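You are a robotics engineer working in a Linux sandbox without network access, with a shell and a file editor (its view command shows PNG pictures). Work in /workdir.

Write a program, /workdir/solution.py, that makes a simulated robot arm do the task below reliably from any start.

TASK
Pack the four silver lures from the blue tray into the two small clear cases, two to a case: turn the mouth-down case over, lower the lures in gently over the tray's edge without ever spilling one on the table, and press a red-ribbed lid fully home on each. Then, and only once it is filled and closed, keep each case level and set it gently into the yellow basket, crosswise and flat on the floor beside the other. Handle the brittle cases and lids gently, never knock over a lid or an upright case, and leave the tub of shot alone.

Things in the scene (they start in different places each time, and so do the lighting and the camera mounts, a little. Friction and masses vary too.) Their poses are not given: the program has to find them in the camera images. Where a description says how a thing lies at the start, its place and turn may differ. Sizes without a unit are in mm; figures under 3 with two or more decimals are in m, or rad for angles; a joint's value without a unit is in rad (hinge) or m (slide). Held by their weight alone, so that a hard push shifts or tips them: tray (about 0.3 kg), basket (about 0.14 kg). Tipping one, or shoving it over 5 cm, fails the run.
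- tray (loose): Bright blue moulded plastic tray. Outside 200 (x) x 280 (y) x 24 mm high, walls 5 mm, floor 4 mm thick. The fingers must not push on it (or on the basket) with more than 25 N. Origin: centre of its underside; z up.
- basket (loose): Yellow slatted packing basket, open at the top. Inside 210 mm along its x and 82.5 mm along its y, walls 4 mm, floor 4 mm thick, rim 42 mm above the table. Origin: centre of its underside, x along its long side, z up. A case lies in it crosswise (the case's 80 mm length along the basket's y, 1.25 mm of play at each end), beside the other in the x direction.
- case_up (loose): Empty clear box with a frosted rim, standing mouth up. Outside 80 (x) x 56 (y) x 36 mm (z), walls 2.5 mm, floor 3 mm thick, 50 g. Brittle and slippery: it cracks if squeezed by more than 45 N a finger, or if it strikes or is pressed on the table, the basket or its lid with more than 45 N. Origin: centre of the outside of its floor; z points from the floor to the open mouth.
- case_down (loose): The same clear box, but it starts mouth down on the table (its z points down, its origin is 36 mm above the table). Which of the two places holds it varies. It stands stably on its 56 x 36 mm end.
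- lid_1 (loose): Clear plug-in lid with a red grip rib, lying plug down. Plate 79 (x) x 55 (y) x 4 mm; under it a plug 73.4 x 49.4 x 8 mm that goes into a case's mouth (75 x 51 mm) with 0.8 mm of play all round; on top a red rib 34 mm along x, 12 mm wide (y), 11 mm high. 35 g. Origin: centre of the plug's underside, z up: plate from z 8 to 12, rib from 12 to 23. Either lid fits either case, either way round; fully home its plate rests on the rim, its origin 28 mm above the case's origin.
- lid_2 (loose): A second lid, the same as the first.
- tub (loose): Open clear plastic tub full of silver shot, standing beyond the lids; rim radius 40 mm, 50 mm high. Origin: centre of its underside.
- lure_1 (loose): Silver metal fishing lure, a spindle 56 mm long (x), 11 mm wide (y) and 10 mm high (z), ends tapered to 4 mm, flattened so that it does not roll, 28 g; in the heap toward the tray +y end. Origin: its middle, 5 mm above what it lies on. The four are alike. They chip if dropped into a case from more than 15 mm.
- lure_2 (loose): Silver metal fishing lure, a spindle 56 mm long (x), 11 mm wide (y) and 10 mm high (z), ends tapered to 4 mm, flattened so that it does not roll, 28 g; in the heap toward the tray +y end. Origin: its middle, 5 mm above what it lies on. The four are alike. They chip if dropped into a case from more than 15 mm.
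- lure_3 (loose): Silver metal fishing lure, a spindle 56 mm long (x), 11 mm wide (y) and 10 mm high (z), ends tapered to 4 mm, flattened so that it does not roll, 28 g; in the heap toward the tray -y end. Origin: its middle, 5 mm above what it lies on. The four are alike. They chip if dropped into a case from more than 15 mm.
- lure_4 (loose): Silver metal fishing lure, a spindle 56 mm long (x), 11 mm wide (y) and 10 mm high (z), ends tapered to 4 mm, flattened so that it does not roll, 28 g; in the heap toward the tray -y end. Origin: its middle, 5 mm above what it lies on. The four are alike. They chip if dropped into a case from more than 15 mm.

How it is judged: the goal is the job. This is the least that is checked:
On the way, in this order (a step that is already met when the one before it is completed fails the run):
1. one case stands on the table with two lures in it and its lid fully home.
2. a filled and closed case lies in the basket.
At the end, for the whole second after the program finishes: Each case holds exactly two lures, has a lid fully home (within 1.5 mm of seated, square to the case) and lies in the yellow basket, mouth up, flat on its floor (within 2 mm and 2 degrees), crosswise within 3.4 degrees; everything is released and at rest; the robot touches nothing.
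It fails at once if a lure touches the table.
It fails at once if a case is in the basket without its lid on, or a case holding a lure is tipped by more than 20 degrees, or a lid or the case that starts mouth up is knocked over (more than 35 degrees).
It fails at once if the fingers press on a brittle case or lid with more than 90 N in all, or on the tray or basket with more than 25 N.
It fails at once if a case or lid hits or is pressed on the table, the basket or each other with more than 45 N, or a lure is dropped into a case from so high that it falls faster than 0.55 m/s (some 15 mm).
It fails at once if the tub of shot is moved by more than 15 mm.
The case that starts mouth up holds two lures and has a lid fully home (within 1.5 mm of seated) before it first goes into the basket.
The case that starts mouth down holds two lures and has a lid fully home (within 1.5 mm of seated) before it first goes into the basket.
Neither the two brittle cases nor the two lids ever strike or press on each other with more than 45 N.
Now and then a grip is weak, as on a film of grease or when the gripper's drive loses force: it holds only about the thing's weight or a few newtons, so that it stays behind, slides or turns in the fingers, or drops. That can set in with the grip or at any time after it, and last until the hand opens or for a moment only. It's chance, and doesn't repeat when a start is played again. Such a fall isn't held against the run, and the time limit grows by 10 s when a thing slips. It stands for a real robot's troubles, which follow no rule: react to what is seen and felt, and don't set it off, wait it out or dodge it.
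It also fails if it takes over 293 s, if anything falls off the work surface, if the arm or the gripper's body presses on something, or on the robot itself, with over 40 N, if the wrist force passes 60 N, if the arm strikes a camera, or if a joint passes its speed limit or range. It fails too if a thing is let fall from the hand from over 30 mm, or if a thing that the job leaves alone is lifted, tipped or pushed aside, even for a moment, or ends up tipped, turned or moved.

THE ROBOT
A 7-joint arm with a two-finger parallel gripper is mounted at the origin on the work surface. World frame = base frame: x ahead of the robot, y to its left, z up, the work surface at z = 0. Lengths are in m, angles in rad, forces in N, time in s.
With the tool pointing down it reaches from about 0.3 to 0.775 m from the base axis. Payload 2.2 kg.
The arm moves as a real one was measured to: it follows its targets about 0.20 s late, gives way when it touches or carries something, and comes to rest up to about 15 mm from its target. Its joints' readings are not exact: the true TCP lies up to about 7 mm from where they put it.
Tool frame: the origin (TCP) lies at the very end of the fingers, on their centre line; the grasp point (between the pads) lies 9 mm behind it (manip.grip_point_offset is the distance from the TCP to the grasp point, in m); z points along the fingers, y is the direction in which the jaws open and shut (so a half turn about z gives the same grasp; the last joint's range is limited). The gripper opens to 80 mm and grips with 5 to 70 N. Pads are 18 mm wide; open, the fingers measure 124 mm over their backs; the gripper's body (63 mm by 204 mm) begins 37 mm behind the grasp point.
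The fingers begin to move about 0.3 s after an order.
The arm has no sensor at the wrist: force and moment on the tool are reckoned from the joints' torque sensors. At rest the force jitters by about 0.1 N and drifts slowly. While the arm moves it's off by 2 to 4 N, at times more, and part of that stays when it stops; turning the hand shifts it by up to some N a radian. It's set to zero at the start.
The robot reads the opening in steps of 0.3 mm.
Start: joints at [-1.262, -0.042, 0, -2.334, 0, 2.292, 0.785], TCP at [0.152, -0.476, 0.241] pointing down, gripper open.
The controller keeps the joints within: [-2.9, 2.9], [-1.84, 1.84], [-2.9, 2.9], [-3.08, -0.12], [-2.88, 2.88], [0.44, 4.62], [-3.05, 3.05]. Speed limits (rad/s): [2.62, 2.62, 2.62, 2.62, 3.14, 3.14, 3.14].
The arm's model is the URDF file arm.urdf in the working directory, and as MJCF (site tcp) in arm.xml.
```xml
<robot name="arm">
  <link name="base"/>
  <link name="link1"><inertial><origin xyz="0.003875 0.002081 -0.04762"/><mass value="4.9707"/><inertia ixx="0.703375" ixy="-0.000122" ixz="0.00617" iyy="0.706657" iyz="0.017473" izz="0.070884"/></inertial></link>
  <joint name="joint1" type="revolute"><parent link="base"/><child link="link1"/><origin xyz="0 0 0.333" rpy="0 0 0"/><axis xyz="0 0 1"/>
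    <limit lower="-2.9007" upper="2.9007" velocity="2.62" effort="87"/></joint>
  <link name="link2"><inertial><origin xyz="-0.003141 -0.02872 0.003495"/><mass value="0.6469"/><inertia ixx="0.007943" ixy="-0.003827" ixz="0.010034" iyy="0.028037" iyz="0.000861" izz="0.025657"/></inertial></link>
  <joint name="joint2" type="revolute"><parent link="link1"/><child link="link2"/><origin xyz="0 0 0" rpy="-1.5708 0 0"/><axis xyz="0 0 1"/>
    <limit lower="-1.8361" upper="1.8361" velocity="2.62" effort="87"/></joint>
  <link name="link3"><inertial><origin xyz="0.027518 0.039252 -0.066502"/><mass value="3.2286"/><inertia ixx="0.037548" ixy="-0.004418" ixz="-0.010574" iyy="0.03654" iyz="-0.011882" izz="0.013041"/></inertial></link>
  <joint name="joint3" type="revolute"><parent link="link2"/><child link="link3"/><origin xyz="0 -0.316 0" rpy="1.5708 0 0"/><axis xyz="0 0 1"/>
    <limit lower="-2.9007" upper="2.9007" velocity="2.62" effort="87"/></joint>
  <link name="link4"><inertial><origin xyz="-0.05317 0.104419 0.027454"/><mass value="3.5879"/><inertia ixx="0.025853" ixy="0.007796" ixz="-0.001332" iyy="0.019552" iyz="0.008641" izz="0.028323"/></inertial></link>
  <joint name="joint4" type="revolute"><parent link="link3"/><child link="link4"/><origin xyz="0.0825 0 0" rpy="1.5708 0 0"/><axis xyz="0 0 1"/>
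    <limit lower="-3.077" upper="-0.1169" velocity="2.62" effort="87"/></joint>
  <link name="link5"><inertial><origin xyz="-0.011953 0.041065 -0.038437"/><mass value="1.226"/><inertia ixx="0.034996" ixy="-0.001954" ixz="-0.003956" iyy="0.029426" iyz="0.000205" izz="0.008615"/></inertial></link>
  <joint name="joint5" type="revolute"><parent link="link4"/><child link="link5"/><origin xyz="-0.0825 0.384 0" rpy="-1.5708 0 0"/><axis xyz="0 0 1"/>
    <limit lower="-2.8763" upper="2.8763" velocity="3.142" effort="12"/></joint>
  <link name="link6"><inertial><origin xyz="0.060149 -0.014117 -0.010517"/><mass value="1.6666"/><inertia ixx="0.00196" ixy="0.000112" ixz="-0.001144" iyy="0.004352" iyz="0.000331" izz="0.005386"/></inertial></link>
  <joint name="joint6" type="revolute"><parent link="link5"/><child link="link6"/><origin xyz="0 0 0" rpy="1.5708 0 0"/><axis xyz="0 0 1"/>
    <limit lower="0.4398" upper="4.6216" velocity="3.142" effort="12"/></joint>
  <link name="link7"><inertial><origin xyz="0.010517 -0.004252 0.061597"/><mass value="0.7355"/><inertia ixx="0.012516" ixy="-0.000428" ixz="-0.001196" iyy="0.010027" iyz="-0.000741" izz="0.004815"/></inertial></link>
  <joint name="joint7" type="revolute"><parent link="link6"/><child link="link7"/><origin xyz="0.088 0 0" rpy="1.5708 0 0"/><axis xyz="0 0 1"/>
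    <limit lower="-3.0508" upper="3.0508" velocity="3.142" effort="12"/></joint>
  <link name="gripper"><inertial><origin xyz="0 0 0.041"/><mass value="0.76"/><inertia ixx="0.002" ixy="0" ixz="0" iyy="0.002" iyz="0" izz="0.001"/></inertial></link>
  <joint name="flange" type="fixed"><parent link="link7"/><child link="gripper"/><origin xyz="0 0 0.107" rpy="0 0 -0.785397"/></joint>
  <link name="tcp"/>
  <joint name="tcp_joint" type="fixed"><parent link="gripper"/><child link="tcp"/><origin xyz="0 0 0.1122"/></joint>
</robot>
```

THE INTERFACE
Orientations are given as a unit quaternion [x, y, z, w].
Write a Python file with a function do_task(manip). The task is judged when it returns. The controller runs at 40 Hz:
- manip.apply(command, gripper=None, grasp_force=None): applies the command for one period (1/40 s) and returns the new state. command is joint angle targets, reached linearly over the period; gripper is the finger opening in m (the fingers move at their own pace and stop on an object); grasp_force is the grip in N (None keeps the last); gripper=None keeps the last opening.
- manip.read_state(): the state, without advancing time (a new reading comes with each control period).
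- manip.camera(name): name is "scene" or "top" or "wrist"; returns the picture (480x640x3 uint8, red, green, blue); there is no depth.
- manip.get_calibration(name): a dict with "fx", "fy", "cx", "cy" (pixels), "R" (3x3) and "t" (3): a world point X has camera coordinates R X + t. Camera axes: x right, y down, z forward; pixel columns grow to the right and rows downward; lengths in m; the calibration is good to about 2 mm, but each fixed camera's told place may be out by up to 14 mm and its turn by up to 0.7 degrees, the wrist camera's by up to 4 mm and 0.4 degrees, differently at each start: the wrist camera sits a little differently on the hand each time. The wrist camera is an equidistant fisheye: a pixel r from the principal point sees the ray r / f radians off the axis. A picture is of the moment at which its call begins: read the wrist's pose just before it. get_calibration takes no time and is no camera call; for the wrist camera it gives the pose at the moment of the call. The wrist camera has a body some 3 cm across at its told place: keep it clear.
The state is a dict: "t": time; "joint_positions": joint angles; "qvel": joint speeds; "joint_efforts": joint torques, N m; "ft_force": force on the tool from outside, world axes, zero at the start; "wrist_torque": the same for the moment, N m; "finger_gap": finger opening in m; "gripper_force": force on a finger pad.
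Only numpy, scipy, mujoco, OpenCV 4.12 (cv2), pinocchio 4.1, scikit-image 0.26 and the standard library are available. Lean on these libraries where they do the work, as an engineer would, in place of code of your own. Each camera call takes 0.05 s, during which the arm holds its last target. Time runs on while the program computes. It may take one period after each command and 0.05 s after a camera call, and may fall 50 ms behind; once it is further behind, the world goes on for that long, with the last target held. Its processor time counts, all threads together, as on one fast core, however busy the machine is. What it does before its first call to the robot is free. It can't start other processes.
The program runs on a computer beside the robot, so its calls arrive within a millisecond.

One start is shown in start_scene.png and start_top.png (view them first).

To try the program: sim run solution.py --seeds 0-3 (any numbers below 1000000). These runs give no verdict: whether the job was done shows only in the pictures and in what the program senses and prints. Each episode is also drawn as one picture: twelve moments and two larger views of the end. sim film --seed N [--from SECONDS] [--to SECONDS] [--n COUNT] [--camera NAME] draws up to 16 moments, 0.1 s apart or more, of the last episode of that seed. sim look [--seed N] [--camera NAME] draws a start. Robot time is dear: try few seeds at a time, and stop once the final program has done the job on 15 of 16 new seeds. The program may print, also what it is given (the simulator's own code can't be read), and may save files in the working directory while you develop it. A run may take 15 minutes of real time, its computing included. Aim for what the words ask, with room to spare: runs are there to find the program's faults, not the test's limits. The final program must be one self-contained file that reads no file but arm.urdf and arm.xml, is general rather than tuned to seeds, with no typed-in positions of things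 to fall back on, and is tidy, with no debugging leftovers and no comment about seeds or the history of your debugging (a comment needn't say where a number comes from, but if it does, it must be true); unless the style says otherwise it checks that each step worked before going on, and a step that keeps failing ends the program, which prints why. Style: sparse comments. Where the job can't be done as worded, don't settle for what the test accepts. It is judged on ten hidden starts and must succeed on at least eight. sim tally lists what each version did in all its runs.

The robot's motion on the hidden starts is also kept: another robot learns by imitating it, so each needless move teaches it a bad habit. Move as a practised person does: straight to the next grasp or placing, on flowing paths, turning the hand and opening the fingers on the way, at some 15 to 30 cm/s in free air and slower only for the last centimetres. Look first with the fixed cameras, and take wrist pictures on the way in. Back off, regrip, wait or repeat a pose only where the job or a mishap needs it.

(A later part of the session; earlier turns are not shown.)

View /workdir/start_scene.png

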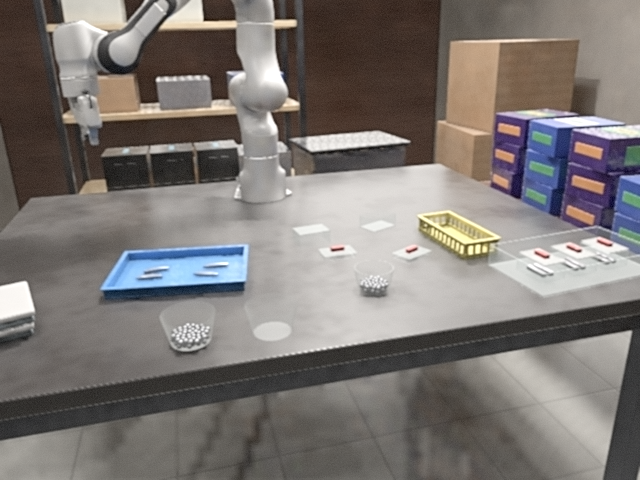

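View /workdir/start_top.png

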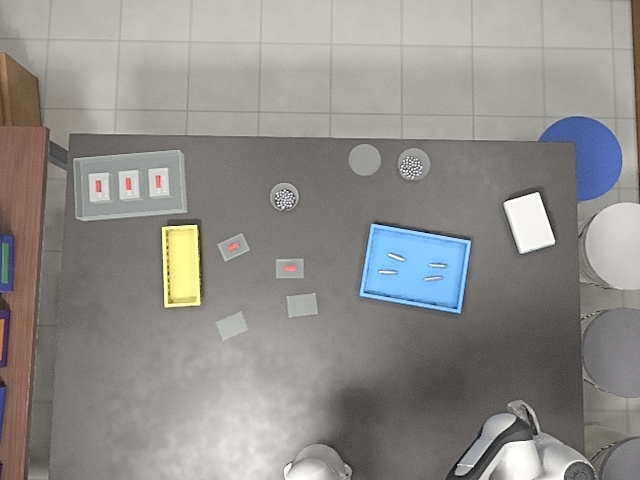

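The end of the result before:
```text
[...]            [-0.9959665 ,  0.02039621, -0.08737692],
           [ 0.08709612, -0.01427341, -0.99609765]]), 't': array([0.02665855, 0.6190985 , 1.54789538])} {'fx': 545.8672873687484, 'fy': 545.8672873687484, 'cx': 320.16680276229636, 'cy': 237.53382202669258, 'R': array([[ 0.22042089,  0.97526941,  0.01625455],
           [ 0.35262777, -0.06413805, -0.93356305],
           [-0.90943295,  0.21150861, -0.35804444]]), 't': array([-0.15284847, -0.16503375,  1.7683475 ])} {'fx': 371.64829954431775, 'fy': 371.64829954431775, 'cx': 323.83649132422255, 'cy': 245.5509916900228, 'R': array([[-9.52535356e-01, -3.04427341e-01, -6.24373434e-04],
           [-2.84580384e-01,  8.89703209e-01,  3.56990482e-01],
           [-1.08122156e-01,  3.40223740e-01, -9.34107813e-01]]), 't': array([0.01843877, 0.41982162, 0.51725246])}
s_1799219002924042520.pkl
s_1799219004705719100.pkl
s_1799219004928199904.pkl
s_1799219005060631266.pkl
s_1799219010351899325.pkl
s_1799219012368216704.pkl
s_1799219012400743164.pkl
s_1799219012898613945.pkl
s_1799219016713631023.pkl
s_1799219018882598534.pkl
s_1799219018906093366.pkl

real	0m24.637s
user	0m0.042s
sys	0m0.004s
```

```bash
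cd /workdir; ls data|wc -l; cat > dev/v1.py <<'E'
import pickle,glob,cv2,numpy as np
fs=sorted(glob.glob('data/s_*.pkl'))
def rect(d,n,z=0,res=0.0015,x0=.2,x1=.85,y0=-.5,y1=.55):
    c=d[n+'_cal']
    X,Y=np.meshgrid(np.arange(x1,x0,-res),np.arange(y1,y0,-res),indexing='ij')
    P=np.stack([X,Y,X*0+z],-1)@c['R'].T+c['t']
    return cv2.remap(d[n],(c['fx']*P[...,0]/P[...,2]+c['cx']).astype('f4'),(c['fy']*P[...,1]/P[...,2]+c['cy']).astype('f4'),cv2.INTER_CUBIC)
ims=[rect(pickle.load(open(f,'rb')),'top') for f in fs]
while len(ims)<12: ims.append(ims[0]*0)
for k in range(2):
  cv2.imwrite(f'pics/m{k}.png',np.vstack([np.hstack(ims[k*6+i*2:k*6+i*2+2]) for i in range(3)])[...,::-1])
ims=[cv2.resize(pickle.load(open(f,'rb'))['scene'][180:310,260:520],None,fx=2.5,fy=2.5,interpolation=cv2.INTER_CUBIC) for f in fs[:8]]
cv2.imwrite(f'pics/m2.png',np.vstack([np.hstack(ims[i*2:i*2+2]) for i in range(4)])[...,::-1])
E
python3 dev/v1.py
```

View /workdir/pics/m0.png

View /workdir/pics/m1.png

View /workdir/pics/m2.png

```text
12
```

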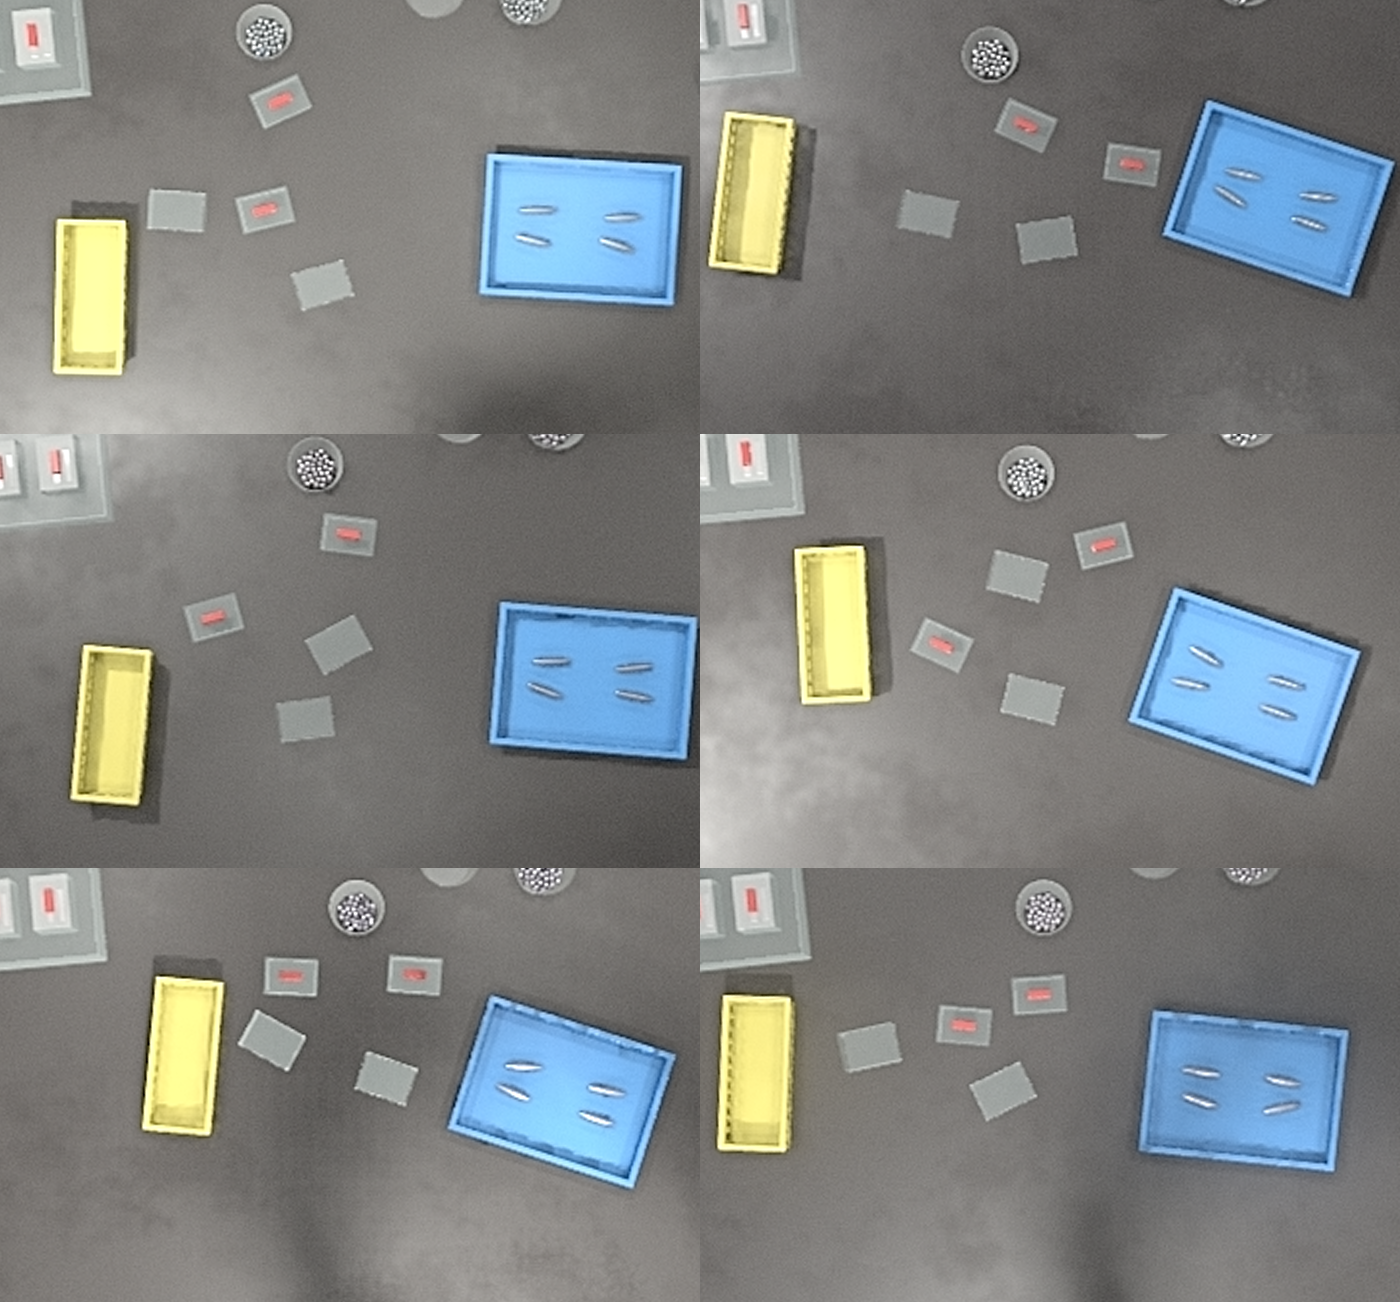

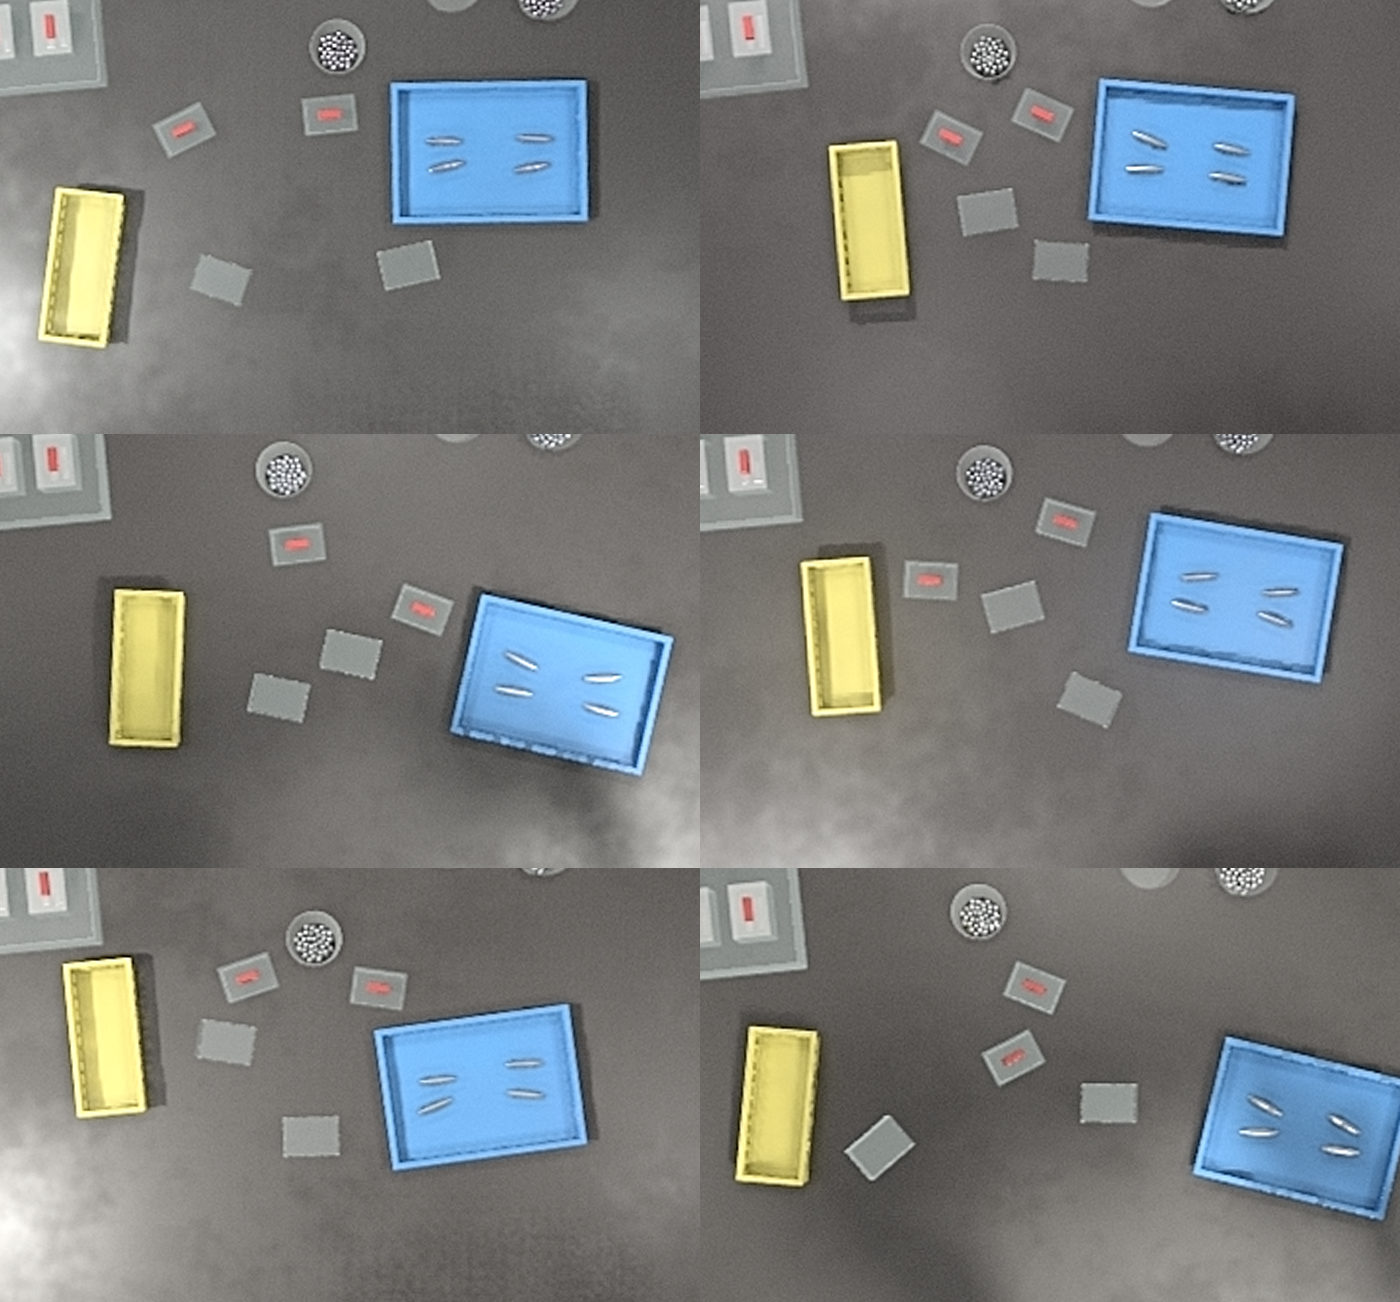

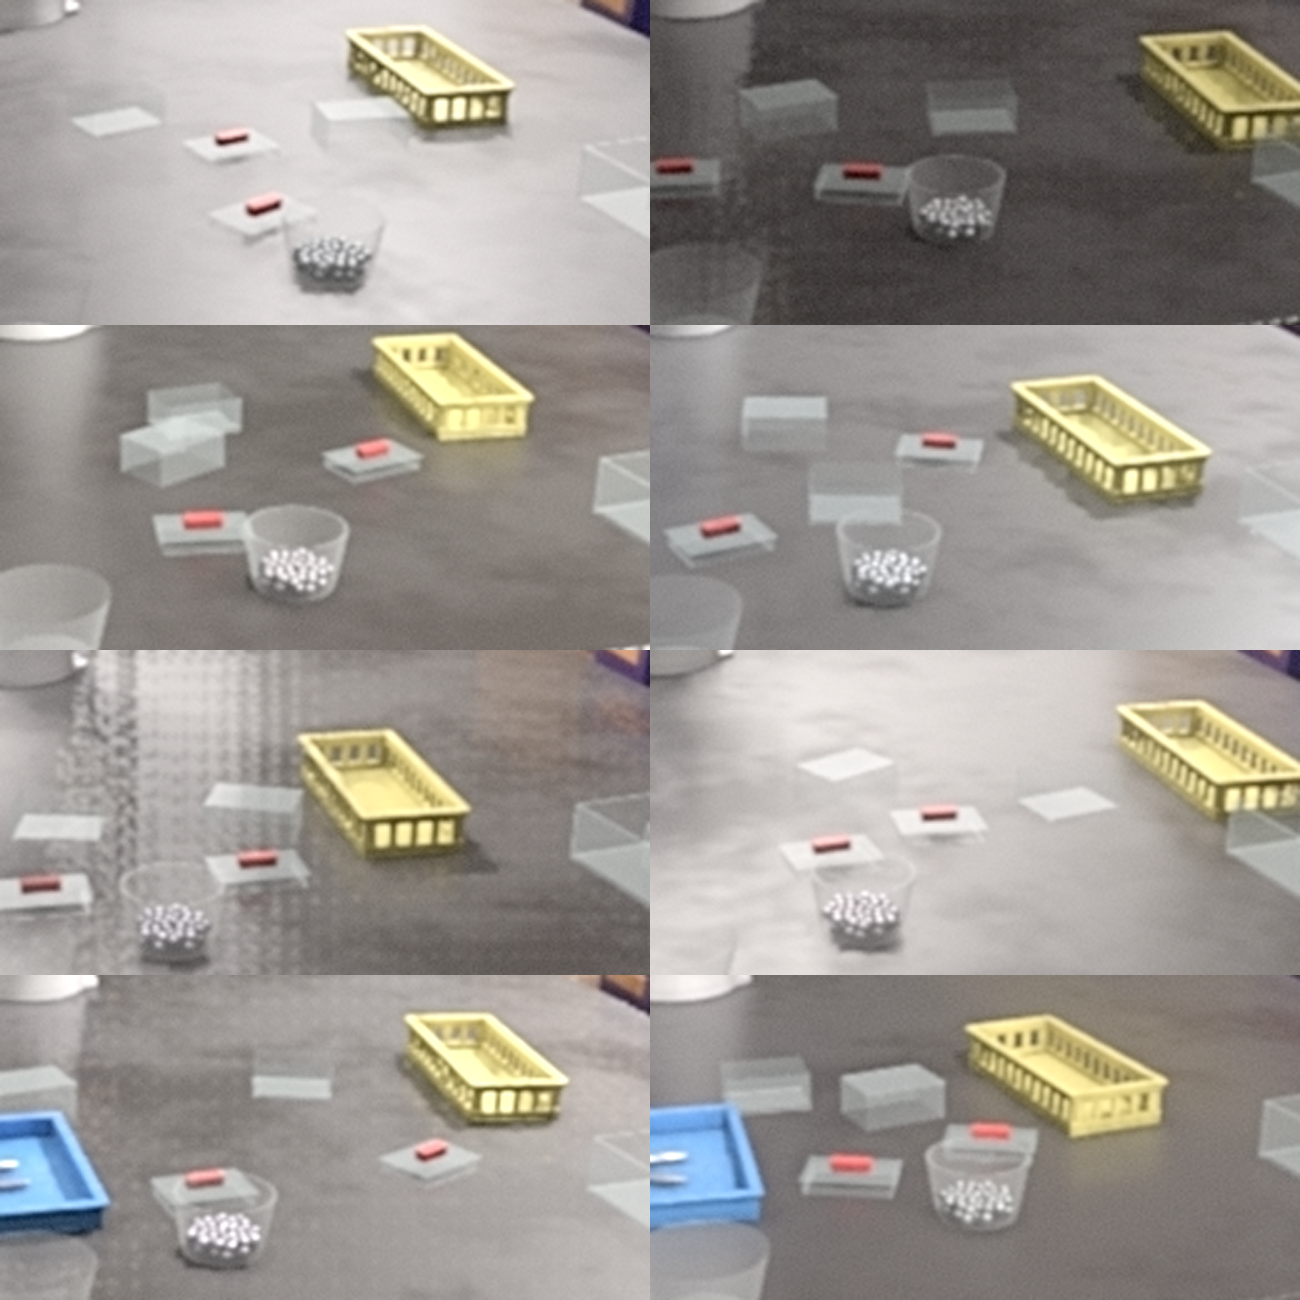

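```bash
cd /workdir; cat > dev/v2.py <<'E'
import pickle,glob,cv2,numpy as np
from v1 import rect,fs
out=[]
for f in fs[:6]+fs[9:11]:
    d=pickle.load(open(f,'rb'))
    im=rect(d,'top',res=.002).astype('f4')
    g=cv2.GaussianBlur((im[...,1]-im[...,0]),(0,0),1.5)
    out.append(np.clip(128+g*10,0,255))
cv2.imwrite('pics/m0.png',np.vstack([np.hstack(out[i*2:i*2+2]) for i in range(4)]))
d=pickle.load(open(fs[0],'rb'))
print(np.std(d['top'].astype(float)-d['top2'])/1.414)
cv2.imwrite('pics/m1.png',cv2.resize(np.hstack([d['wrist'][330:480,100:280],d['wrist'][330:480,460:640]]),None,fx=4,fy=4,interpolation=cv2.INTER_CUBIC)[...,::-1])
E
PYTHONPATH=dev python3 dev/v2.py
```

View /workdir/pics/m0.png

View /workdir/pics/m1.png

```text
Traceback (most recent call last):
  File "/workdir/dev/v2.py", line 1, in <module>
    import pickle,glob,cv2,numpy as np
ModuleNotFoundError: No module named 'cv2'
```

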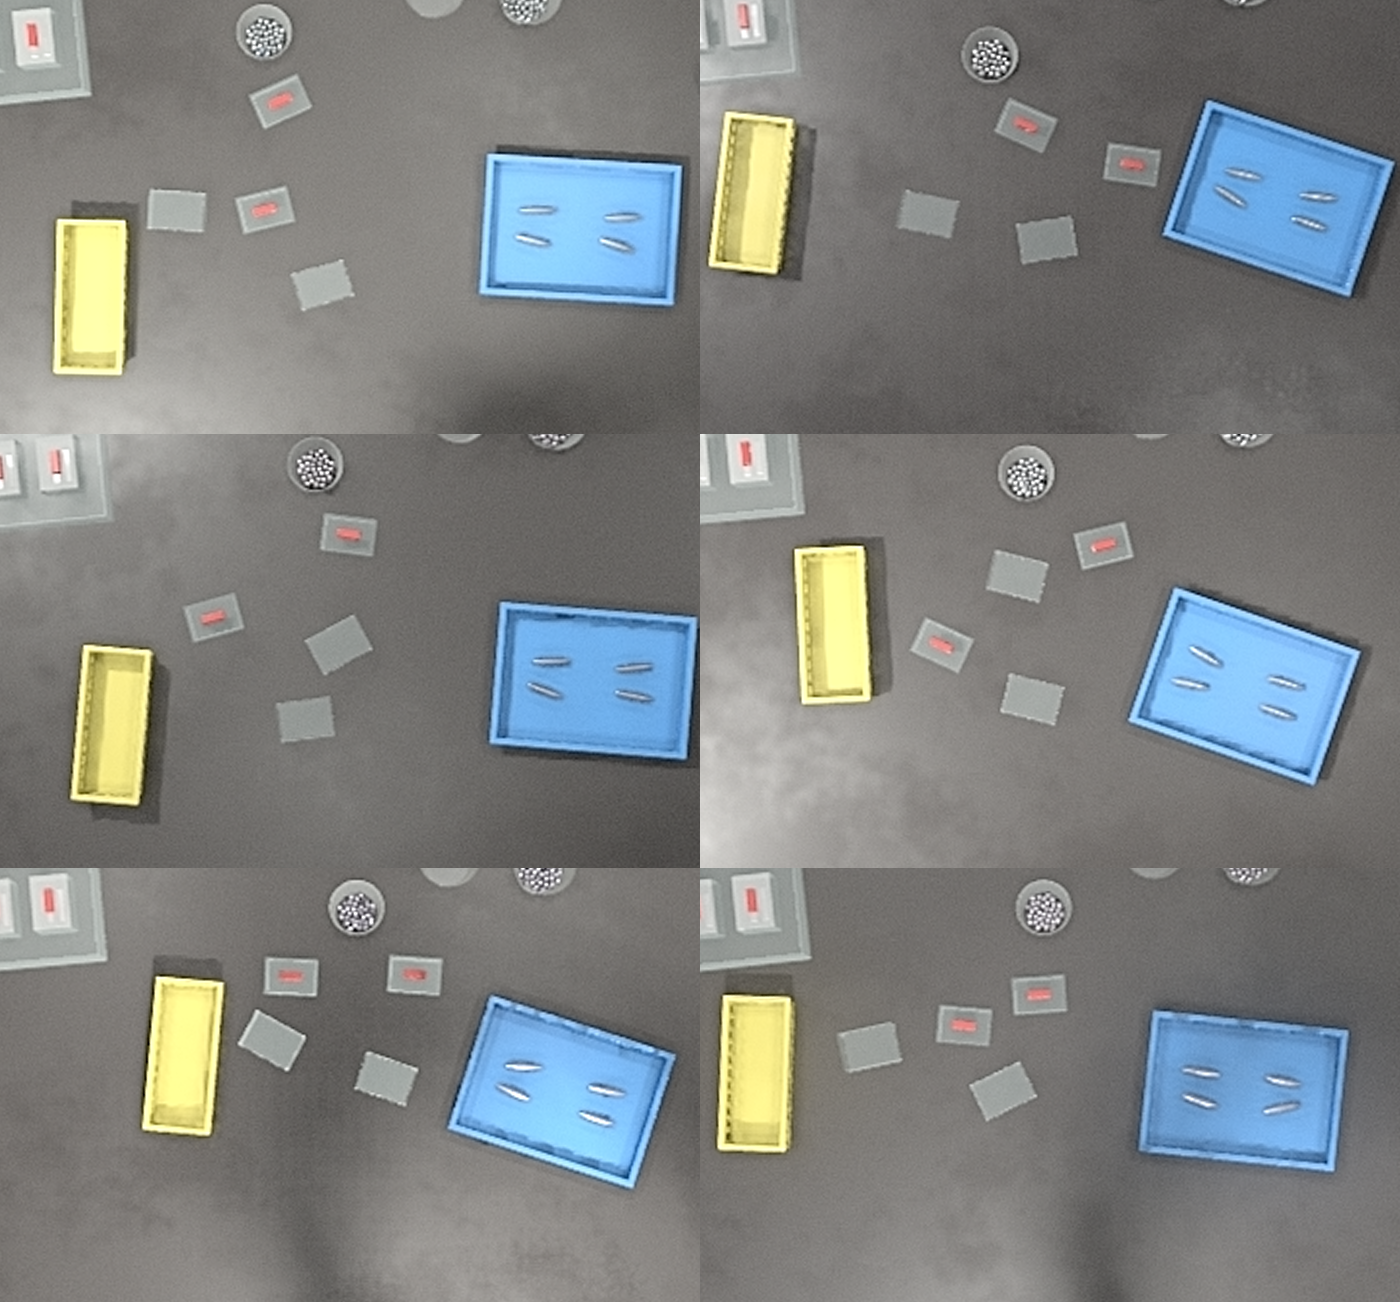

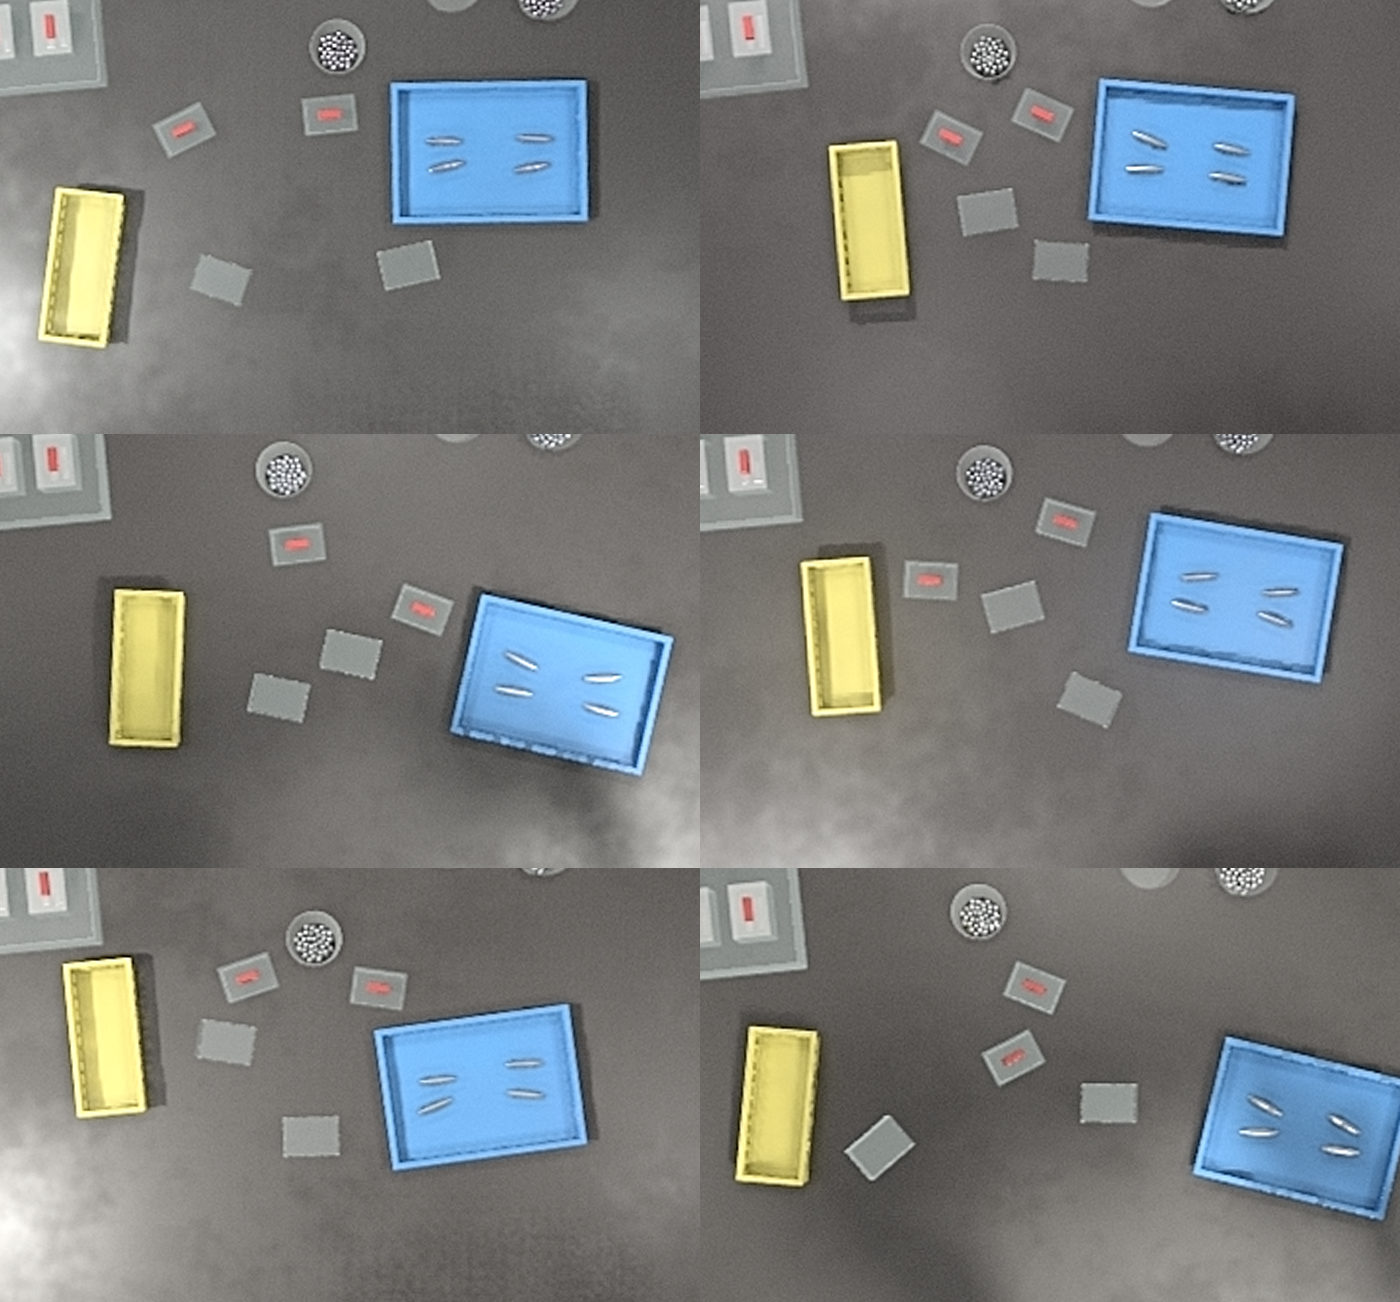

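```bash
cd /workdir; python3 dev/v2.py
```

View /workdir/pics/m0.png

View /workdir/pics/m1.png

```text
2.4597972558432764
[ WARN:0@1.265] global loadsave.cpp:1063 imwrite_ Unsupported depth image for selected encoder is fallbacked to CV_8U.
```

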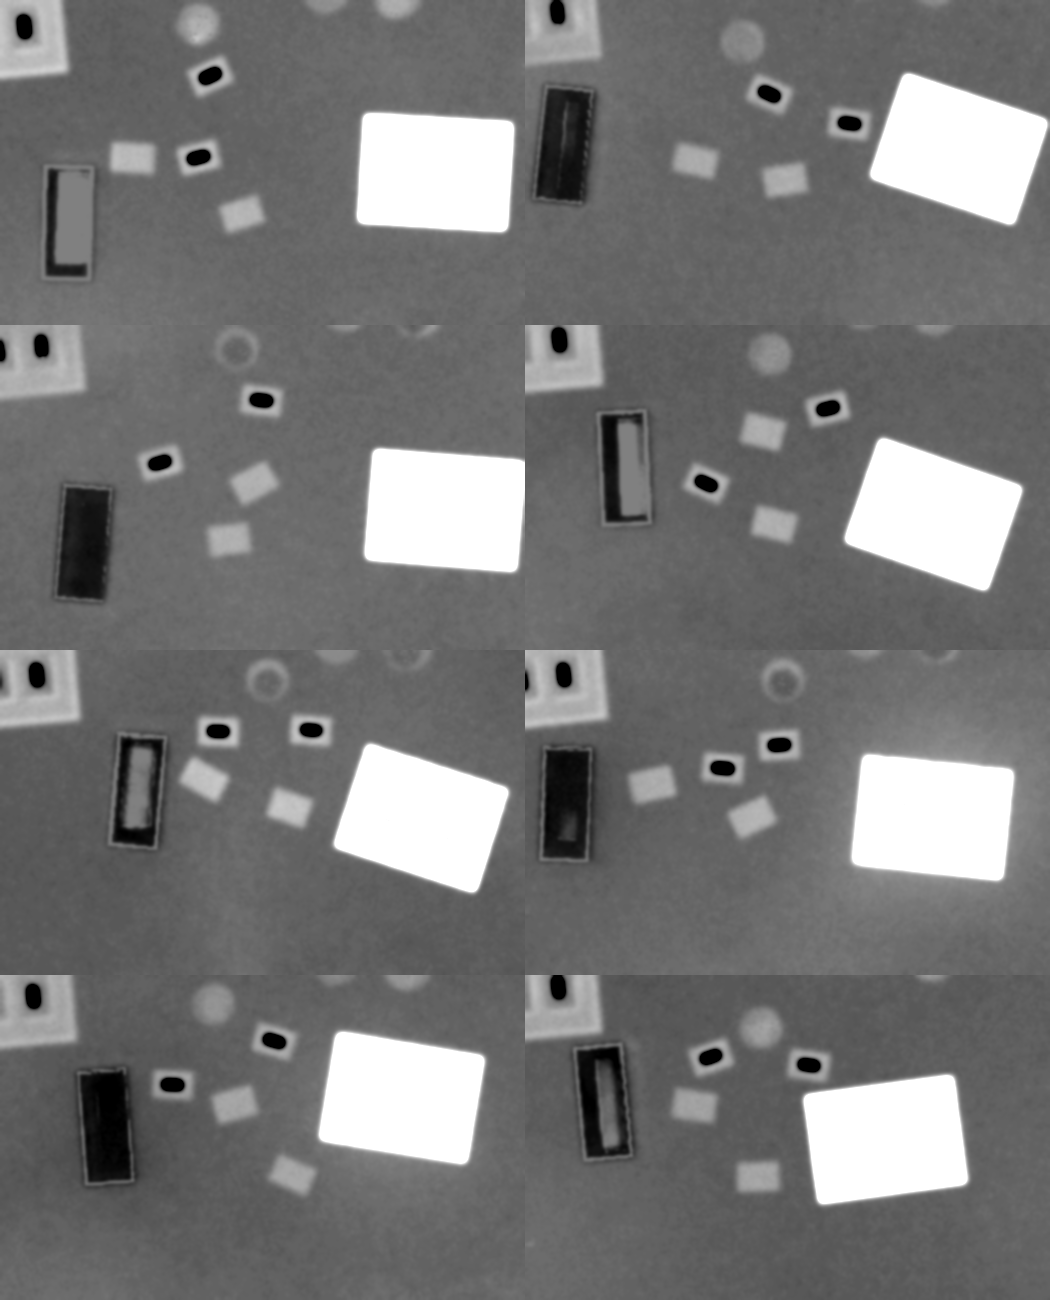

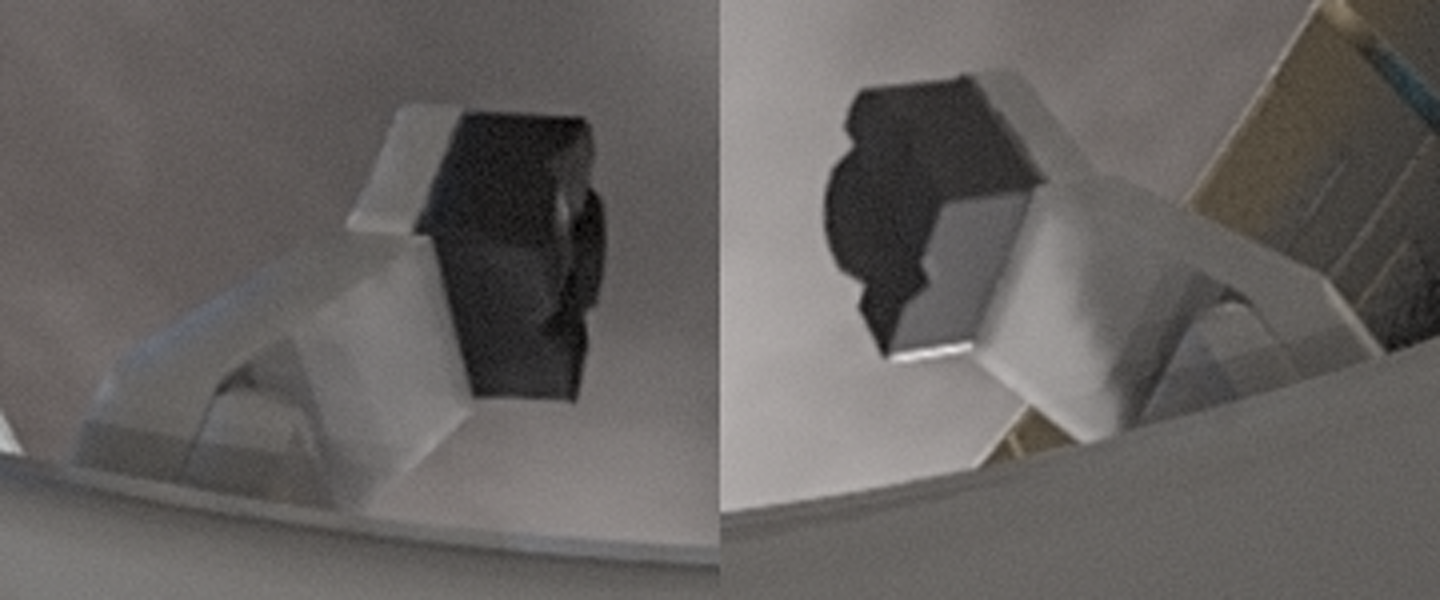

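```bash
cd /workdir; cat > dev/rec.py <<'E'
import numpy as np, pickle, time
class Rec:
    def __init__(s,m): s.m=m; s.log=[]; s.pics=[]; s.notes=[]; s.grip_point_offset=m.grip_point_offset; s.st=m.read_state()
    def apply(s,q,gripper=None,grasp_force=None):
        st=s.m.apply(q,gripper=gripper,grasp_force=grasp_force); s.log.append(dict(st,cmd=np.array(q),g=gripper)); return st
    def read_state(s): return s.m.read_state()
    def get_calibration(s,n): return s.m.get_calibration(n)
    def camera(s,n):
        st=s.m.read_state(); c=s.m.get_calibration(n); im=s.m.camera(n)
        s.pics.append(dict(name=n,st=st,cal=c,im=im)); return im
    def save(s,tag):
        c=[p for p in s.pics if p['name']=='top'][0]['cal']
        f='/workdir/data/%s_%d.pkl'%(tag,int(abs(c['t'][0])*1e6))
        pickle.dump(dict(log=s.log,pics=s.pics,notes=s.notes),open(f,'wb')); print('saved',f)
E
cat > dev/base.py <<'E'
import numpy as np, cv2, pinocchio as pin
from scipy.spatial.transform import Rotation as Rot
M=pin.buildModelFromUrdf('/workdir/arm.urdf'); D=M.createData(); F=M.getFrameId('tcp')
def fk(q):
    pin.framesForwardKinematics(M,D,np.asarray(q)); return D.oMf[F].translation.copy(),D.oMf[F].rotation.copy()
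def jac(q): return pin.computeFrameJacobian(M,D,np.asarray(q),F,pin.LOCAL_WORLD_ALIGNED)
def ik(p,R,q,n=4):
    q=q.copy()
    for _ in range(n):
        a,B=fk(q); J=jac(q); e=np.r_[p-a,pin.log3(R@B.T)]
        Ji=J.T@np.linalg.inv(J@J.T+1e-6*np.eye(6)); z=np.zeros(7); z[2]=-.05*q[2]
        q+=Ji@e+z-Ji@J@z
    return q
def down(h,t=0): return Rot.from_euler('ZYX',[h,t,np.pi]).as_matrix()
def rect(im,c,z=0,res=0.002,x0=.2,x1=.85,y0=-.6,y1=.6):
    X,Y=np.meshgrid(np.arange(x0,x1,res),np.arange(y0,y1,res))
    P=np.stack([X,Y,X*0+z],-1)@c['R'].T+c['t']
    return cv2.remap(im,(c['fx']*P[...,0]/P[...,2]+c['cx']).astype('f4'),(c['fy']*P[...,1]/P[...,2]+c['cy']).astype('f4'),cv2.INTER_LINEAR).astype('f4')
def blobs(m,lo,hi):
    o=[]
    for c in cv2.findContours(m.astype('u1'),cv2.RETR_EXTERNAL,cv2.CHAIN_APPROX_NONE)[0]:
        (x,y),(w,h),a=cv2.minAreaRect(c)
        if h>w: w,h,a=h,w,a+90
        if lo<w*h*4<hi: o.append(np.array([.2+x*.002,-.6+y*.002,np.radians(a%180),w*2,h*2]))
    return o
def coarse(im,c):
    r=rect(im,c,.02); R,G,B=cv2.split(r); gr=cv2.GaussianBlur(G-R,(0,0),1.5)
    tray=blobs(B-R>40,4e4,9e4); bask=blobs(G-B>35,1.5e4,4e4); lids=[l for l in blobs(R-G>40,200,900) if np.hypot(*l[:2])<.78]
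    cs=[b for b in blobs(gr>np.median(gr)+4,3500,6200) if b[3]>1.2*b[4] and all(np.hypot(*(b-l)[:2])>.03 for l in lids)]
    lu=[b for b in blobs((B-R<35)&(cv2.erode(cv2.morphologyEx((B-R>40).astype('u1'),cv2.MORPH_CLOSE,np.ones((15,15))),np.ones((5,5)))>0),200,1200)]
    return tray,bask,lids,cs,lu
E
cat > dev/ex1.py <<'E'
import sys; sys.path.insert(0,'/workdir/dev')
from base import *; from rec import Rec
def do_task(m):
    m=Rec(m)
    try: run(m)
    finally: m.save('ex1')
def run(m):
    im=m.camera('top'); m.camera('scene'); m.camera('wrist')
    tray,bask,lids,cs,lu=coarse(im,m.get_calibration('top')); print(tray,bask,lids,cs,lu)
    q=m.read_state()['joint_positions'].copy(); p,R=fk(q); cur=np.r_[p,np.arctan2(R[1,0],R[0,0]),0]
    def go(t,T,hold=20,g=None,pic=True):
        nonlocal q,cur
        n=int(T*40); t=np.array(t,float)
        for i in range(1,n+1):
            u=i/n; s=u**3*(10-15*u+6*u*u); x=cur+(t-cur)*s
            q=ik(x[:3],down(x[3],x[4]),q); m.apply(q,gripper=g)
        cur=t
        for i in range(hold): st=m.apply(q)
        a,B=fk(st['joint_positions']); print(round(st['t'],1),np.round((a-t[:3])*1e3,1),np.round(np.degrees(pin.log3(B@down(t[3],t[4]).T)),2),np.round(st['ft_force'],1))
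        if pic: m.camera('wrist')
    o=max(lu,key=lambda l:l[1]); go([*o[:2],.12,o[2],0],3,g=.03); go([*o[:2],.04,o[2],0],1)
    for o in cs+lids[:1]+bask:
        h=o[2] if o is not bask[0] else (o[2]+np.pi/2)%np.pi
        go([*cur[:2],.1,cur[3],0],.6,1,pic=False)
        go([*o[:2],.13,h,0],1.5,g=.08 if o is cs[0] else .012); go([*o[:2],.06,h,0],1)
    go(cur+[.02,0,0,0,0],4,pic=False);go(cur+[-.02,0,0,0,0],4,pic=False)
    go(cur+[0,0,.03,0,0],2,pic=False,g=0)
    m.camera('wrist')
E
python3 - <<'E'
import sys;sys.path.insert(0,'dev')
from base import *
import pickle,glob
np.set_printoptions(precision=3,suppress=True)
for f in sorted(glob.glob('data/s_*')):
    d=pickle.load(open(f,'rb')); r=coarse(d['top'],d['top_cal']); print([len(x) for x in r],r[0],r[1])
E
sim run dev/ex1.py --seeds 0
```

```text
[1, 1, 2, 2, 0] [array([  0.506,  -0.316,   1.511, 293.008, 213.801])] [array([  0.407,   0.409,   3.117, 233.004, 110.455])]
[1, 1, 2, 3, 0] [array([  0.552,  -0.312,   1.249, 297.254, 216.3  ])] [array([  0.56 ,   0.467,   3.034, 234.633, 109.954])]
[1, 1, 2, 2, 0] [array([  0.481,  -0.335,   1.491, 297.696, 215.886])] [array([  0.415,   0.378,   3.062, 234.371, 108.533])]
[1, 1, 2, 3, 0] [array([  0.473,  -0.262,   1.239, 295.804, 215.61 ])] [array([  0.564,   0.347,   0.048, 235.257, 108.544])]
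[1, 1, 2, 2, 0] [array([  0.514,  -0.288,   1.257, 293.061, 213.127])] [array([  0.567,   0.272,   3.055, 233.727, 108.287])]
[1, 1, 2, 2, 0] [array([  0.516,  -0.261,   1.466, 296.258, 215.86 ])] [array([  0.542,   0.461,   3.108, 235.136, 111.938])]
[1, 1, 2, 2, 0] [array([  0.621,  -0.181,   1.587, 294.626, 214.037])] [array([  0.45 ,   0.423,   3.019, 232.248, 107.436])]
[1, 1, 2, 2, 0] [array([  0.612,  -0.184,   1.489, 295.259, 215.224])] [array([  0.519,   0.293,   0.085, 233.031, 105.397])]
[1, 1, 2, 2, 1] [array([  0.476,  -0.288,   1.349, 296.343, 215.221])] [array([  0.499,   0.326,   3.102, 233.468, 108.505])]
[1, 1, 2, 2, 0] [array([  0.604,  -0.249,   1.406, 293.945, 215.363])] [array([  0.547,   0.334,   0.077, 235.612, 110.29 ])]
[1, 1, 2, 3, 0] [array([  0.521,  -0.168,   1.705, 295.476, 214.697])] [array([  0.595,   0.389,   0.093, 234.472, 109.146])]
[1, 1, 2, 2, 2] [array([  0.46 ,  -0.351,   1.332, 295.295, 214.54 ])] [array([  0.493,   0.429,   3.056, 234.513, 110.16 ])]
seed 0: stopped at 0.15 s: the program stopped with an error, or used up its computing time (0.15 s)
  peaks (forces smoothed over 0.04 s; joint_speed as a share of its limit): {'wrist_N': 0.05, 'joint_speed': 0.0}
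  printed:
    Traceback (most recent call last):
      File "/workdir/dev/ex1.py", line 5, in do_task
        try: run(m)
             ~~~^^^
      File "/workdir/dev/ex1.py", line 21, in run
        o=max(lu,key=lambda l:l[1]); go([*o[:2],.12,o[2],0],3,g=.03); go([*o[:2],.04,o[2],0],1)
    ValueError: max() iterable argument is empty
    [array([ 4.72615326e-01, -2.62315613e-01,  1.23873689e+00,  2.95803955e+02,
            2.15610245e+02])] [array([5.63828064e-01, 3.46610901e-01, 4.75830987e-02, 2.35257248e+02,
           1.08543671e+02])] [array([ 0.53360001,  0.18620001,  1.10714877, 33.98823166, 15.20526028]), array([ 0.68152945, -0.05411761,  1.81577501, 33.95498276, 16.4924221 ])] [array([6.35792938e-01, 7.37062988e-02, 1.31561396e+00, 7.85873642e+01,
           5.84777489e+01]), array([4.52879837e-01, 5.16951904e-02, 1.33705321e+00, 8.17157211e+01,
           5.74418907e+01]), array([  0.68020157,  -0.55063915,   0.50284323, 153.07492065,
            40.04306793])] []
    saved /workdir/data/ex1_19073.pkl
1 run
```

```bash
cd /workdir; python3 - <<'E'
s=open('dev/base.py').read()
s=s.replace("and all(np.hypot","and b[3]<100 and all(np.hypot")
i=s.index("    lu=[b for")
s=s[:i]+'''    inside=cv2.erode(cv2.morphologyEx((B-R>40).astype('u1'),cv2.MORPH_CLOSE,np.ones((15,15))),np.ones((15,15)))>0
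    k=(B-R)/(B+R+1); k0=np.median(k[inside])
    lu=blobs(inside&(k<.7*k0),200,1400)
    return tray,bask,lids,cs,lu
'''
open('dev/base.py','w').write(s)
import sys;sys.path.insert(0,'dev')
from base import *
import pickle,glob
np.set_printoptions(precision=3,suppress=True)
for f in sorted(glob.glob('data/s_*')):
    d=pickle.load(open(f,'rb')); r=coarse(d['top'],d['top_cal']); print([len(x) for x in r],r[4][:2])
E
sim run dev/ex1.py --seeds 0
```

```text
[1, 1, 2, 2, 4] [array([ 0.49 , -0.242,  1.326, 45.597,  8.731]), array([ 0.534, -0.25 ,  1.571, 44.   ,  8.   ])]
[1, 1, 2, 2, 4] [array([ 0.556, -0.241,  1.012, 47.7  ,  9.54 ]), array([ 0.588, -0.261,  1.406, 47.347,  9.535])]
[1, 1, 2, 2, 4] [array([ 0.467, -0.26 ,  1.212, 48.689,  8.427]), array([ 0.509, -0.271,  1.571, 50.   ,  6.   ])]
[1, 1, 2, 2, 4] [array([ 0.476, -0.181,  1.373, 47.46 ,  9.414]), array([ 0.518, -0.202,  0.983, 46.595,  8.875])]
[1, 1, 2, 2, 4] [array([ 0.512, -0.217,  1.107, 48.299, 10.733]), array([ 0.551, -0.231,  1.571, 50.   , 10.   ])]
[1, 1, 2, 2, 4] [array([ 0.501, -0.196,  1.249, 50.596, 11.384]), array([ 0.543, -0.198,  1.406, 52.936, 11.508])]
[1, 1, 2, 2, 4] [array([ 0.637, -0.113,  1.571, 46.   , 10.   ]), array([ 0.6  , -0.116,  1.768, 49.421,  9.021])]
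[1, 1, 2, 2, 4] [array([ 0.596, -0.113,  1.571, 50.   ,  8.   ]), array([ 0.639, -0.121,  1.19 , 50.138, 10.399])]
[1, 1, 2, 2, 4] [array([ 0.465, -0.218,  1.429, 52.892, 10.182]), array([ 0.509, -0.229,  1.107, 47.405,  8.944])]
[1, 1, 2, 2, 4] [array([ 0.591, -0.179,  1.326, 47.537,  8.246]), array([ 0.635, -0.195,  1.571, 42.   ,  6.   ])]
[1, 1, 2, 2, 4] [array([ 0.493, -0.1  ,  1.976, 48.321,  9.191]), array([ 0.532, -0.103,  1.571, 46.   ,  8.   ])]
[1, 1, 2, 2, 4] [array([ 0.454, -0.283,  1.571, 54.   , 12.   ]), array([ 0.493, -0.294,  1.052, 53.831, 11.659])]
seed 0: ran (35.16 s, 0.16 s of it while the program computed)
  peaks (forces smoothed over 0.04 s; joint_speed as a share of its limit): {'wrist_N': 1.4, 'joint_speed': 0.33}
  printed:
    [array([ 4.72615326e-01, -2.62315613e-01,  1.23873689e+00,  2.95803955e+02,
            2.15610245e+02])] [array([5.63828064e-01, 3.46610901e-01, 4.75830987e-02, 2.35257248e+02,
           1.08543671e+02])] [array([ 0.53360001,  0.18620001,  1.10714877, 33.98823166, 15.20526028]), array([ 0.68152945, -0.05411761,  1.81577501, 33.95498276, 16.4924221 ])] [array([6.35792938e-01, 7.37062988e-02, 1.31561396e+00, 7.85873642e+01,
           5.84777489e+01]), array([4.52879837e-01, 5.16951904e-02, 1.33705321e+00, 8.17157211e+01,
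           5.74418907e+01])] [array([ 0.47580768, -0.18096152,  1.37340083, 47.4601059 ,  9.41357422]), array([ 0.518     , -0.20199997,  0.98279366, 46.59481049,  8.87520313]), array([ 0.43443837, -0.30916437,  1.21202565, 44.94380569,  8.19288063]), array([ 0.47809177, -0.32102753,  1.27933958, 43.67687988,  8.04574108])]
    3.7 [-5.1  3.4  0. ] [ 0.54  0.51 -1.07] [-7.1 -9.1 -0.8]
    5.2 [-4.1  3.1 -0.2] [ 0.56  0.53 -1.  ] [ -6.8 -10.6  -0.2]
    5.9 [  5.   -0.6 -21.3] [ 0.15 -0.36 -0.94] [-5.1 -9.7 -1.4]
    7.9 [-3.6 -0.5 -1.8] [ 0.64 -0.5   0.56] [-4.4 -8.4 -1.4]
    9.5 [-5.7 -1.2 -0.5] [0.4  0.75 0.51] [-5.5 -9.5 -0.7]
    10.2 [  2.7  -0.1 -16.4] [ 0.5  -0.43  0.54] [-4.4 -9.2  0.1]
    12.2 [ 2.5  0.6 -4.6] [-0.08  1.1  -0.56] [-3.8 -9.6 -1.7]
    13.7 [-4.9  0.1 -0.3] [ 0.1   0.74 -0.6 ] [ -6.5 -10.   -0.7]
    14.4 [  2.4   0.7 -17.1] [ 0.16 -0.13 -0.6 ] [-5.8 -9.8 -0.3]
    16.4 [-3.2 -1.7 -1.5] [ 0.4  -0.49  0.78] [-7.4 -8.3 -0.5]
    17.9 [-5.  -2.6 -0.4] [0.06 0.78 0.67] [-7.6 -7.4 -1.5]
    18.6 [  2.7  -0.2 -16.8] [ 0.38 -0.25  0.68] [-6.5 -9.3 -1.8]
    20.6 [-3.5 -1.8 -1.6] [ 0.61 -0.26 -1.01] [ -3.  -11.2  -1.1]
    22.1 [-5.  -3.6 -0.5] [-0.31  0.65 -0.83] [-5.  -9.8 -0.5]
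    26.7 [-4.1 -0.9 -0.7] [-0.06 -0.63 -0.68] [ -4.9 -11.    0.7]
    31.2 [ 5.1 -0.5 -7. ] [-0.6   0.26 -0.17] [ -2.9 -10.1   0.3]
    33.7 [ 7.5  0.9 -7.8] [-0.03 -0.71 -0.17] [-4.1 -9.7 -0.4]
    saved /workdir/data/ex1_19073.pkl
seed 0 drawn, picture: /workdir/pics/film_14_0.png
1 run
```

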